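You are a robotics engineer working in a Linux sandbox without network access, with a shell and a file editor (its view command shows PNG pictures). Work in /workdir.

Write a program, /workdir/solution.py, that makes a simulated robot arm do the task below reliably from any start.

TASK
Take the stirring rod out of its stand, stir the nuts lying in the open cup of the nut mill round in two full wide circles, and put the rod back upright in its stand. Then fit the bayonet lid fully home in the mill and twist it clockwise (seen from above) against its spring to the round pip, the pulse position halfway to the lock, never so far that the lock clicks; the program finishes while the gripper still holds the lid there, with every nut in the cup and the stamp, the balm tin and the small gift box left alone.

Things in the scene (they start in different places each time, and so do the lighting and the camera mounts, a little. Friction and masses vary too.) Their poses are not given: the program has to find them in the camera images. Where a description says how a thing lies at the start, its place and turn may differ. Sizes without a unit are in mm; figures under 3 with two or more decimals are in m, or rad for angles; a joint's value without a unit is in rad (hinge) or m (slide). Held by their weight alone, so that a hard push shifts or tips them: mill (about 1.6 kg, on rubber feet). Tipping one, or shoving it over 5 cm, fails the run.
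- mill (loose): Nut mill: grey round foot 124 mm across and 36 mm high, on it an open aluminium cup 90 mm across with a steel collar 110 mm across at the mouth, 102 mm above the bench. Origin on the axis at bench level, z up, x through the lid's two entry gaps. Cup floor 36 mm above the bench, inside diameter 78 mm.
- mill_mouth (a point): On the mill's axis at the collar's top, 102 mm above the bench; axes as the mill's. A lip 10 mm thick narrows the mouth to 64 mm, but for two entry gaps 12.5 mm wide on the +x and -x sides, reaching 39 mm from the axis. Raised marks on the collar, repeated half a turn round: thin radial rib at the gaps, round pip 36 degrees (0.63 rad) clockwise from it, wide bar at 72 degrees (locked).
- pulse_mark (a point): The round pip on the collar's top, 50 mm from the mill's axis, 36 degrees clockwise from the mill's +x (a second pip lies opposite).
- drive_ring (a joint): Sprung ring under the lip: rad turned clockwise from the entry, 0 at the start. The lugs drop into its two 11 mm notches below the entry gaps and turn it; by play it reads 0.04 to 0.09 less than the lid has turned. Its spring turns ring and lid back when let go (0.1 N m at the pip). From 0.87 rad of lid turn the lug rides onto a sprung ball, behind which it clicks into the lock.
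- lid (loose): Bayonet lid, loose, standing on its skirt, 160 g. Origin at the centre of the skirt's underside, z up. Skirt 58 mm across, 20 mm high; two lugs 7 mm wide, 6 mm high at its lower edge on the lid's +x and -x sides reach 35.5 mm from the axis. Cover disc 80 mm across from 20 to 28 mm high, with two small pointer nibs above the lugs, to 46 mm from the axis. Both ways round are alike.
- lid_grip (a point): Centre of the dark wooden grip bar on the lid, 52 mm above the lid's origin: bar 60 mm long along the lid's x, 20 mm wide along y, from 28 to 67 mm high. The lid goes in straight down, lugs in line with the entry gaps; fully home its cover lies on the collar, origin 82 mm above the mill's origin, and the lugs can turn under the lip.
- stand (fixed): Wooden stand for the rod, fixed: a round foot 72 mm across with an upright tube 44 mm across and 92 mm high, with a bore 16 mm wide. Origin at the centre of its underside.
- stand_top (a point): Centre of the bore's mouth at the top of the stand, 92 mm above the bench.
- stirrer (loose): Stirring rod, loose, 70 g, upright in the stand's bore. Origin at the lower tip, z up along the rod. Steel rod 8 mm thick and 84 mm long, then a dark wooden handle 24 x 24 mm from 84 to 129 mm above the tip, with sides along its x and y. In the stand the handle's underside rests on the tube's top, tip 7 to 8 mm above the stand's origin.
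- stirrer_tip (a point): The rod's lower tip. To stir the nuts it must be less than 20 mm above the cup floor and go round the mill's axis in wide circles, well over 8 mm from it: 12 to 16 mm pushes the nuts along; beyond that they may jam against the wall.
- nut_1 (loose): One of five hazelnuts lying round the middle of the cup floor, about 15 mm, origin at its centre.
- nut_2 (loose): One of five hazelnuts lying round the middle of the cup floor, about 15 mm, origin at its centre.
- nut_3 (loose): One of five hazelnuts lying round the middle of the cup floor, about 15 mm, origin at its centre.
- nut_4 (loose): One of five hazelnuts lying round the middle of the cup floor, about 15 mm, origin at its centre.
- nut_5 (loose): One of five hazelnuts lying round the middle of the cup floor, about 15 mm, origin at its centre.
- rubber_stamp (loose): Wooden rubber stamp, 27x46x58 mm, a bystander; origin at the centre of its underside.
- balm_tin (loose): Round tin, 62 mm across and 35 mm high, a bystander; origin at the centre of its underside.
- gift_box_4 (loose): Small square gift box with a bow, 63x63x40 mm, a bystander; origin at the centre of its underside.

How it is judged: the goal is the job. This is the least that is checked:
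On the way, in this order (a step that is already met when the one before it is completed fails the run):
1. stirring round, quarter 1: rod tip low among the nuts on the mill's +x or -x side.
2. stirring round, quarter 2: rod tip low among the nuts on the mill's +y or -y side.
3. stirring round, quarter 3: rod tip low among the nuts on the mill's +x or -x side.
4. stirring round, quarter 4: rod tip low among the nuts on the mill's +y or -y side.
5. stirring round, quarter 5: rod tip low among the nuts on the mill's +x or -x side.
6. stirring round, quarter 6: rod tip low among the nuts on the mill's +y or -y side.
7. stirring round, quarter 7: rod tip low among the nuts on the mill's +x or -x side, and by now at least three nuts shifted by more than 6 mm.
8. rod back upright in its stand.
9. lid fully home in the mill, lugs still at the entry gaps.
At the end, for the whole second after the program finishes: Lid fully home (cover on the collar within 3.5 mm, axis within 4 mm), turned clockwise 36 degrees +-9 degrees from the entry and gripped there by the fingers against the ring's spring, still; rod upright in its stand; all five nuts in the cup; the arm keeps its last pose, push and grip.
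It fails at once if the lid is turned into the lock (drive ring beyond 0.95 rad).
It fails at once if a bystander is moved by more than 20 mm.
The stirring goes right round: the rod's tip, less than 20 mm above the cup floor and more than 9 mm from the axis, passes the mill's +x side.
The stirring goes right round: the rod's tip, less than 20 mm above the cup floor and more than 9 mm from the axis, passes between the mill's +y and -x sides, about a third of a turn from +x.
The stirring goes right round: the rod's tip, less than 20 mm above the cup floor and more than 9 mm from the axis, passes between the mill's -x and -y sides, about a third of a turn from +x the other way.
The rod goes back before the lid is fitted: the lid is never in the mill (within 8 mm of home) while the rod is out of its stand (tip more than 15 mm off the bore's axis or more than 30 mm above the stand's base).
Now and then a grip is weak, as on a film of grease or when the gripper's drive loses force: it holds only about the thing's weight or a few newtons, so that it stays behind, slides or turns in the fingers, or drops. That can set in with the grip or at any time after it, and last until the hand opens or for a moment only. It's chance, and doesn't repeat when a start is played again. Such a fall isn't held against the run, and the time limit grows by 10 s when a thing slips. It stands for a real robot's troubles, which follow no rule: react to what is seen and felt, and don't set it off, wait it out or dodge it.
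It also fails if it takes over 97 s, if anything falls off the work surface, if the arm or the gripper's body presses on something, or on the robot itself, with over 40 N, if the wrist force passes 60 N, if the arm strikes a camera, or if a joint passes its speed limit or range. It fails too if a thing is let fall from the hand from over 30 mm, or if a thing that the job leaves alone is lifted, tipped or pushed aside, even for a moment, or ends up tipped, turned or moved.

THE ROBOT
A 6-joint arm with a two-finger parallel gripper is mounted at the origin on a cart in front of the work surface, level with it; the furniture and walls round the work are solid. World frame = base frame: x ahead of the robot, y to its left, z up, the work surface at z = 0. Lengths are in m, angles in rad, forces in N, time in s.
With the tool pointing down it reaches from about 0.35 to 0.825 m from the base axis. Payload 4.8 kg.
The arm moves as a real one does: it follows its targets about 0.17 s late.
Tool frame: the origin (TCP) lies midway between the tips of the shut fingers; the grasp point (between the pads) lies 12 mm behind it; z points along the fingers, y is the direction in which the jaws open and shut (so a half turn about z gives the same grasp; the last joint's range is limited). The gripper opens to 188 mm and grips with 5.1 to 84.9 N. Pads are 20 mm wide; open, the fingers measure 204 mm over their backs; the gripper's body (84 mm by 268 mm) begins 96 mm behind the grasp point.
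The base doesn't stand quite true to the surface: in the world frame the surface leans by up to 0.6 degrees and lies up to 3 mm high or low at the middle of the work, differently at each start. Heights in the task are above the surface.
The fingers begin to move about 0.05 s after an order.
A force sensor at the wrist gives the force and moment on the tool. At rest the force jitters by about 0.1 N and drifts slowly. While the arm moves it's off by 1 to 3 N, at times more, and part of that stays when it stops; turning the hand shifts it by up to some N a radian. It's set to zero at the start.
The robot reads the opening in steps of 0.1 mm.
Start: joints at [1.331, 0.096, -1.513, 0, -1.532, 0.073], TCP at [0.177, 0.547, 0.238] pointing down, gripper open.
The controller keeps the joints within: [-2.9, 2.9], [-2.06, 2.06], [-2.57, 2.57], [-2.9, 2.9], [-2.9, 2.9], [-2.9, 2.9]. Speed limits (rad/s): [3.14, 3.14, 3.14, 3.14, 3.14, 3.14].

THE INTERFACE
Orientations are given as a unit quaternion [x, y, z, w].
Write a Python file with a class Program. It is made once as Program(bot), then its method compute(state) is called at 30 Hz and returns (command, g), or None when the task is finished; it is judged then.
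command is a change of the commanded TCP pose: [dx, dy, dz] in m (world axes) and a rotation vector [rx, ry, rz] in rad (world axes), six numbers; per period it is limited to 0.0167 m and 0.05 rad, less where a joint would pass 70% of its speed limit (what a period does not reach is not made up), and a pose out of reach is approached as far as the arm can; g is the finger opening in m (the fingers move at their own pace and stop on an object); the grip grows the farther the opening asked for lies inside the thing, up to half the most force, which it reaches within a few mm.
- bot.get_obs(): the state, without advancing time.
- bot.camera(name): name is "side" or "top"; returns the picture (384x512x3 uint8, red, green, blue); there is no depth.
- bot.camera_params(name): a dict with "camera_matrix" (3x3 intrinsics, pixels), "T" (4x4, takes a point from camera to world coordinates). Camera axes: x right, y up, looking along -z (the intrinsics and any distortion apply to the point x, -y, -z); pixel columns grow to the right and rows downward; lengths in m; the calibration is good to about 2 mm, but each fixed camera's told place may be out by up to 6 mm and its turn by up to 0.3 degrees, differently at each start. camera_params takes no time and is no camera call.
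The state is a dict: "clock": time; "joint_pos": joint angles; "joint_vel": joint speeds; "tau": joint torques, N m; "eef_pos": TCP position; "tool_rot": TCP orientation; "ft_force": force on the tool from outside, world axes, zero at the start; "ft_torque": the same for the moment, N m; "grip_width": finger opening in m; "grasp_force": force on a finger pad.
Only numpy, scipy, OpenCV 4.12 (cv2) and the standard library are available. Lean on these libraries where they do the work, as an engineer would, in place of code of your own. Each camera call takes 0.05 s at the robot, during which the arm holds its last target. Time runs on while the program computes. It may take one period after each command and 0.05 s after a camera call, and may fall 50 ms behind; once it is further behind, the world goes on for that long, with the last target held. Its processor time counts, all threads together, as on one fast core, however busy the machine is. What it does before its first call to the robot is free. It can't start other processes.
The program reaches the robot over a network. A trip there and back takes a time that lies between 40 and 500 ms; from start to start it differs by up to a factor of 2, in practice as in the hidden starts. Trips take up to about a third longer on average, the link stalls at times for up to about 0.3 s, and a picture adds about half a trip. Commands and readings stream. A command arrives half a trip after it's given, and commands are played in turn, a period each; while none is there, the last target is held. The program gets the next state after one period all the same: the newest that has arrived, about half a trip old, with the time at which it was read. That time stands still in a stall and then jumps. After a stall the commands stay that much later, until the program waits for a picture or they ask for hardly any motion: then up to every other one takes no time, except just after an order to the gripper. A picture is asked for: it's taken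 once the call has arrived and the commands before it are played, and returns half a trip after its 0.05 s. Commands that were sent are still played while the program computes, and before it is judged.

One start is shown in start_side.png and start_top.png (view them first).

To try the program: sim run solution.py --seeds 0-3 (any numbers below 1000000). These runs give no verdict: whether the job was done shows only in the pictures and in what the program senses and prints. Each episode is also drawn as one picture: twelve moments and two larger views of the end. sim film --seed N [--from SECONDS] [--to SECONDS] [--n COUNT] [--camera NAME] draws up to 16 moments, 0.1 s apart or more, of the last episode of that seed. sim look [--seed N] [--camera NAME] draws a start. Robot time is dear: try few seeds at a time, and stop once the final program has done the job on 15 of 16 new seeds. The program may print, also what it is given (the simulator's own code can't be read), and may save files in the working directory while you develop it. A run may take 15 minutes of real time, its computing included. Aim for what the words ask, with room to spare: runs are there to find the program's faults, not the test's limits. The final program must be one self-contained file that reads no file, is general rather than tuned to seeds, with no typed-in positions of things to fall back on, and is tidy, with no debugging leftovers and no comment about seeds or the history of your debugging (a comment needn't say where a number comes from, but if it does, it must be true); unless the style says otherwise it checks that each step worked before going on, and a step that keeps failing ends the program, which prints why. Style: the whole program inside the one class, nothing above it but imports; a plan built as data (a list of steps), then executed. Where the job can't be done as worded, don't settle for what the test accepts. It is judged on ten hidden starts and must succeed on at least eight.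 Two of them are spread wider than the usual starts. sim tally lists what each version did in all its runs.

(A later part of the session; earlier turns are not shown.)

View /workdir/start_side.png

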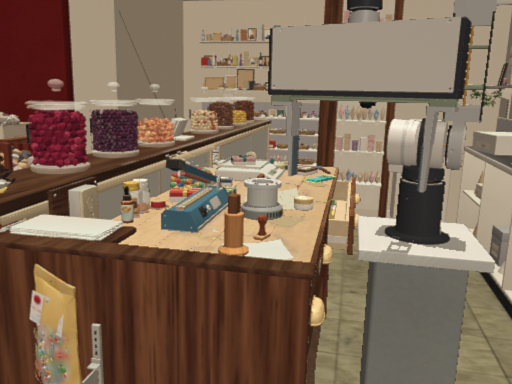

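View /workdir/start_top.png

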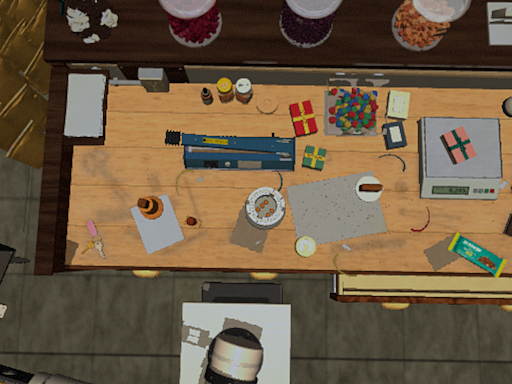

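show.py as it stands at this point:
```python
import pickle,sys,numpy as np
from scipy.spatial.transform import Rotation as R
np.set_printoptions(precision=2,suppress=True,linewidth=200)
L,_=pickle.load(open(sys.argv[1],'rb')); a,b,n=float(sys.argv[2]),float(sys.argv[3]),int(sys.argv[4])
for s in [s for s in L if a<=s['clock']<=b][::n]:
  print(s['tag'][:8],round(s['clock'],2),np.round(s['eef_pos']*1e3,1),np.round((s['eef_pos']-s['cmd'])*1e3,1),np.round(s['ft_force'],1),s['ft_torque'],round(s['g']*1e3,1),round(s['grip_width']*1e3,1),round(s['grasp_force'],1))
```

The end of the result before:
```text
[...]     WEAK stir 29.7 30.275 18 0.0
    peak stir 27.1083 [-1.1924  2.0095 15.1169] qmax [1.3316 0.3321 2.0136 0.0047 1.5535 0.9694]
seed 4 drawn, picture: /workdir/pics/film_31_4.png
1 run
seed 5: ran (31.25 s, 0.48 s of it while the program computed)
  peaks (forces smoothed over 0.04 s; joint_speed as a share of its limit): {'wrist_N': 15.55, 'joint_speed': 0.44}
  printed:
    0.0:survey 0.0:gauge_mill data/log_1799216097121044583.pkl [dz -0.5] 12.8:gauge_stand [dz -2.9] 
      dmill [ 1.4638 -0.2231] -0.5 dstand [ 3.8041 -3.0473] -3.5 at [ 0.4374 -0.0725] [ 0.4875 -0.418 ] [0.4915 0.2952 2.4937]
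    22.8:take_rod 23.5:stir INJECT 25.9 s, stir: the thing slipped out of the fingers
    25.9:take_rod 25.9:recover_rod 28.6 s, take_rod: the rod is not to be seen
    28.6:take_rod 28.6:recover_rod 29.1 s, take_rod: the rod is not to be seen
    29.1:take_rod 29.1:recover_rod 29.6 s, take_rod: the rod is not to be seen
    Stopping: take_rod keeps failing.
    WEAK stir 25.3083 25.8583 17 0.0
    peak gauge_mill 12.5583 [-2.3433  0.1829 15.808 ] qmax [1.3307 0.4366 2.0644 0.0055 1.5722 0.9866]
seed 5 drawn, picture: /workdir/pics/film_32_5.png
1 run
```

```bash
cd /workdir; cat > pv.py <<'E'
import pickle,sys,numpy as np,cv2
out=[]
for f in sys.argv[1:]:
    L,(pics,info)=pickle.load(open(f,'rb'))
    im=(np.exp(pics[-1][0])-10).clip(0,255).astype(np.uint8)
    out.append(cv2.resize(im[130:290,110:410,::-1],None,fx=4.5,fy=4.5,interpolation=cv2.INTER_CUBIC))
cv2.imwrite('pics/a.png',np.vstack(out))
E
python3 pv.py data/log_1799216053893148784.pkl data/log_1799216097121044583.pkl; sim film --seed 4 --from 29.6 --to 35 --n 2
```

View /workdir/pics/a.png

View /workdir/pics/film_31_4.png

```text
picture: /workdir/pics/part_3_4.png
```

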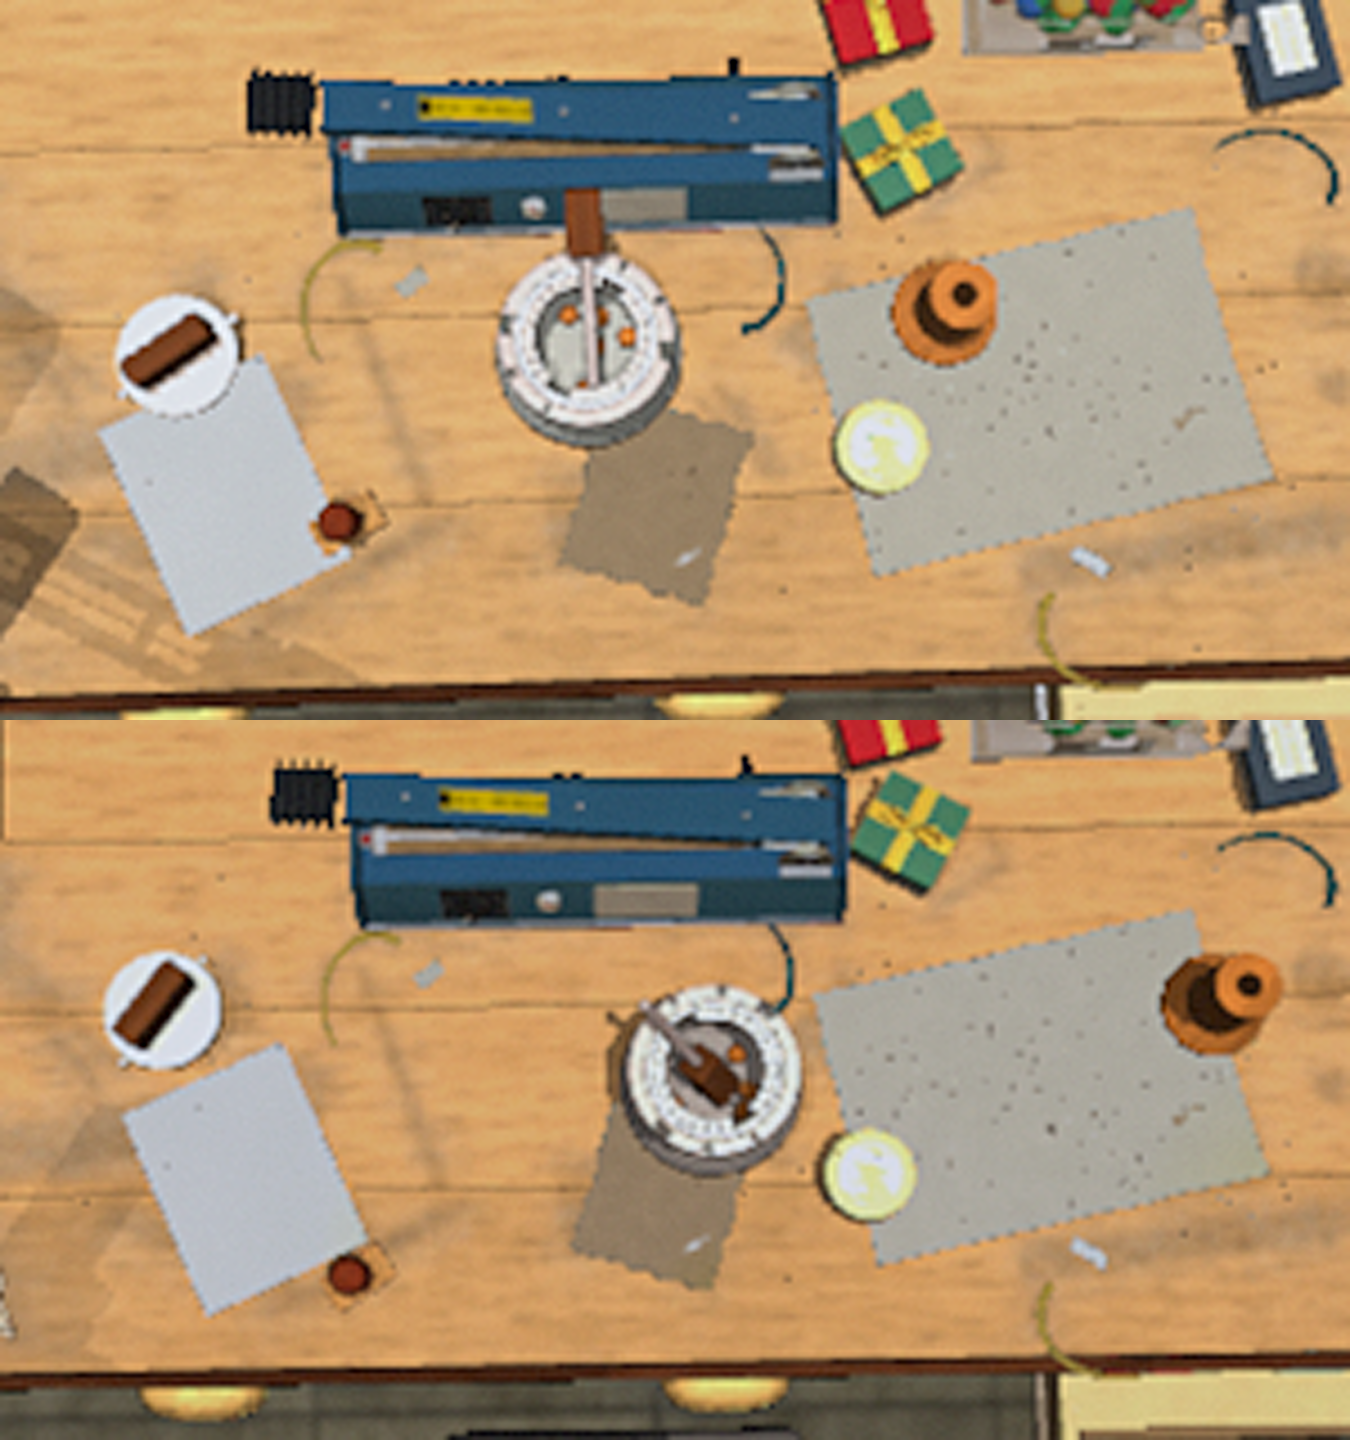

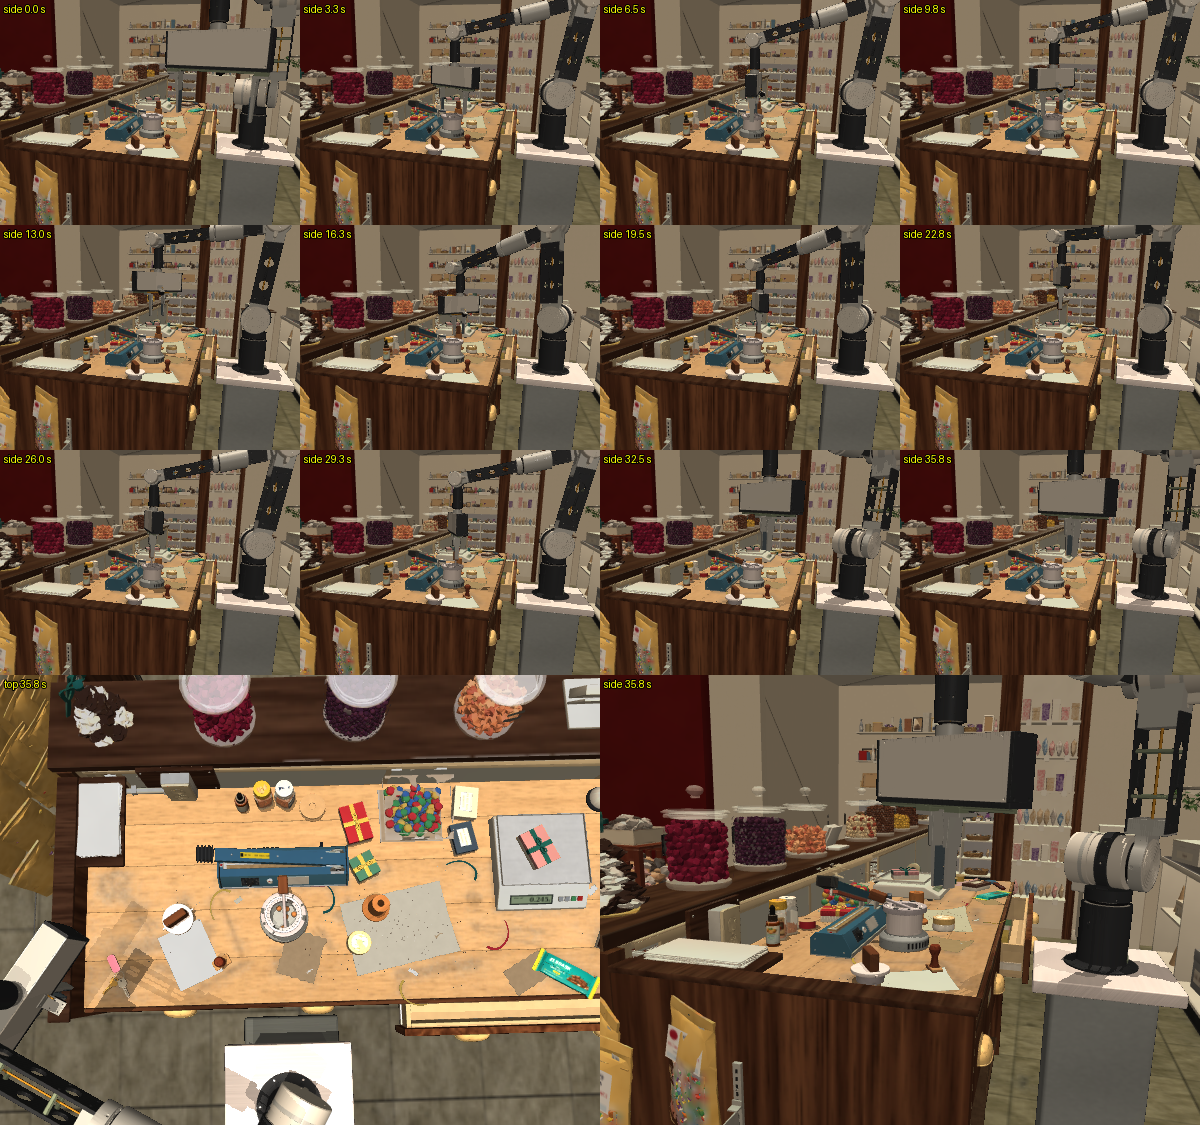

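```bash
cd /workdir; sim film --seed 4 --from 29.6 --to 31.2 --n 12; python3 - <<'E'
import cv2,glob,os
f=max(glob.glob('/workdir/pics/part_*'),key=os.path.getmtime); im=cv2.imread(f); print(im.shape)
import numpy as np
h,w=im.shape[0]//3,im.shape[1]//4
t=[cv2.resize(im[i*h+75:i*h+145,j*w+115:j*w+185],None,fx=5,fy=5,interpolation=cv2.INTER_CUBIC) for i in range(3) for j in range(4)]
cv2.imwrite('/workdir/pics/a.png',np.vstack([np.hstack(t[i*4:i*4+4]) for i in range(3)]))
E
python3 show.py data/log_1799216053893148784.pkl 29.5 31 2; sim tally
```

View /workdir/pics/a.png

```text
picture: /workdir/pics/part_4_4.png
(675, 1200, 3)
stir 29.5 [460.2 -13.1 136.6] [-15.6  -1.5   0.3] [ 0.   0.1 -1.4] [-0.02  0.01 -0.  ] 16.0 23.9 41.9
stir 29.57 [463.4 -13.8 136.7] [-14.6  -3.8   0.3] [-0.2 -0.2 -1.3] [-0.03 -0.    0.  ] 16.0 23.9 41.9
stir 29.62 [465.7 -14.  136.7] [-14.1  -6.1   0.3] [-0.3  1.  -1. ] [-0. -0. -0.] 16.0 23.9 41.9
stir 29.7 [469.5 -13.8 136.8] [-11.8  -8.3   0.4] [ 0.6  0.4 -0.1] [-0.    0.01 -0.  ] 16.0 25.7 0.0
stir 29.77 [472.4 -13.6 137. ] [ -9.8 -10.7   0.6] [ 0.4 -0.2  0.3] [ 0.   -0.01  0.  ] 16.0 27.4 0.0
stir 29.82 [474.6 -13.4 137. ] [ -8.1 -13.3   0.6] [ 0.6 -0.1 -0.1] [-0.02 -0.03 -0.  ] 16.0 27.8 0.1
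stir 29.9 [477.1 -12.6 136.9] [ -5.6 -15.2   0.5] [ 0.4 -0.2  0.5] [-0.03 -0.03 -0.  ] 16.0 27.9 0.1
stir 29.97 [479.  -11.1 136.9] [ -3.3 -16.5   0.5] [ 0.3 -0.2  0.1] [-0.02 -0.01  0.  ] 16.0 27.9 0.0
stir 30.04 [480.6  -8.9 136.8] [ -0.7 -16.9   0.4] [ 0.1 -0.3  0.4] [-0.01 -0.01 -0.  ] 16.0 27.9 0.0
stir 30.1 [481.5  -6.7 136.8] [  1.7 -17.1   0.4] [-0.2 -0.2  0.2] [-0.03 -0.01  0.  ] 16.0 27.9 0.0
stir 30.18 [482.2  -2.6 136.8] [  4.1 -15.1   0.4] [0.4 0.4 0.1] [ 0.03 -0.02 -0.01] 16.0 27.9 0.0
stir 30.24 [482.2   0.9 136.8] [  6.4 -13.3   0.4] [0.4 0.8 0.1] [ 0.  0. -0.] 16.0 24.0 0.0
recover_ 30.31 [482.2   4.2 136.8] [  7.5 -10.7  -0.2] [-0.2  0.5 -0.3] [ 0.01 -0.   -0.  ] 16.0 18.0 0.0
recover_ 30.38 [482.2   7.4 136.8] [ 7.5 -7.6 -4.8] [ 0.4  1.3 -0.7] [ 0.01 -0.02  0.02] 16.0 16.4 0.0
recover_ 30.43 [482.2   9.8 137.2] [  7.5  -5.1 -12.8] [ 0.8  0.5 -0.5] [ 0.01 -0.02 -0.  ] 16.0 16.1 0.0
recover_ 30.49 [481.8  12.  137.2] [  7.2  -2.9 -23.9] [ 0.6  1.4 -0.1] [ 0.   -0.02 -0.  ] 16.0 16.0 0.0
recover_ 30.57 [479.8  14.4 137.4] [  5.1  -0.5 -36.8] [ 0.2  0.7 -0.1] [ 0.02  0.01 -0.  ] 16.0 16.0 0.0
recover_ 30.64 [477.5  15.5 139.3] [  2.8   0.6 -48.9] [ 0.4  1.1 -0.3] [ 0.04 -0.02 -0.  ] 16.0 16.0 0.0
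recover_ 30.71 [474.7  15.9 142. ] [  0.1   1.  -60.2] [-0.2  0.6 -1.8] [ 0.04 -0.   -0.01] 16.0 16.0 0.0
recover_ 30.77 [472.1  15.7 148.1] [ -2.5   0.7 -67.1] [-0.2 -0.1 -0.4] [0.01 0.01 0.01] 16.0 16.0 0.0
recover_ 30.83 [471.6  15.6 159. ] [ -3.1   0.7 -67.4] [-0.7  1.   0.4] [ 0.03 -0.   -0.  ] 16.0 16.0 0.0
recover_ 30.91 [472.8  15.8 173.3] [ -1.8   0.8 -61.5] [-0.1  0.3 -0.2] [ 0.02 -0.03 -0.01] 16.0 16.0 0.0
recover_ 30.98 [473.2  15.7 186.6] [ -1.5   0.8 -52.8] [-0.5  0.4 -1. ] [-0.02 -0.   -0.  ] 16.0 16.0 0.0
version 1, cap.py: 16 runs, on seeds 0-15; peak wrist force 2 N, highest fall 0 mm, largest shift of a thing to be left alone 0 mm
version 2, ex1.py: 1 runs, on seeds 0; peak wrist force 8 N, highest fall 0 mm, largest shift of a thing to be left alone 0 mm
version 3, dev.py: 1 runs, on seeds 3; peak wrist force 2 N, highest fall 0 mm, largest shift of a thing to be left alone 0 mm
version 4, dev.py: 1 runs, on seeds 3; peak wrist force 10 N, highest fall 0 mm, largest shift of a thing to be left alone 0 mm
version 5, dev.py: 1 runs, on seeds 3; peak wrist force 34 N, highest fall 0 mm, largest shift of a thing to be left alone 0 mm
version 6, dev.py: 8 runs, on seeds 0-2,4-5,7-9; peak wrist force 70 N, highest fall 0 mm, largest shift of a thing to be left alone 0 mm
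version 7, dev.py: 2 runs, on seeds 1,8; peak wrist force 21 N, highest fall 0 mm, largest shift of a thing to be left alone 0 mm
version 8, devi.py: 1 runs, on seeds 4; peak wrist force 14 N, highest fall 1 mm, largest shift of a thing to be left alone 0 mm
version 9, devi.py: 1 runs, on seeds 5; peak wrist force 16 N, highest fall 127 mm, largest shift of a thing to be left alone 0 mm
The program as it stands hasn't run.
```

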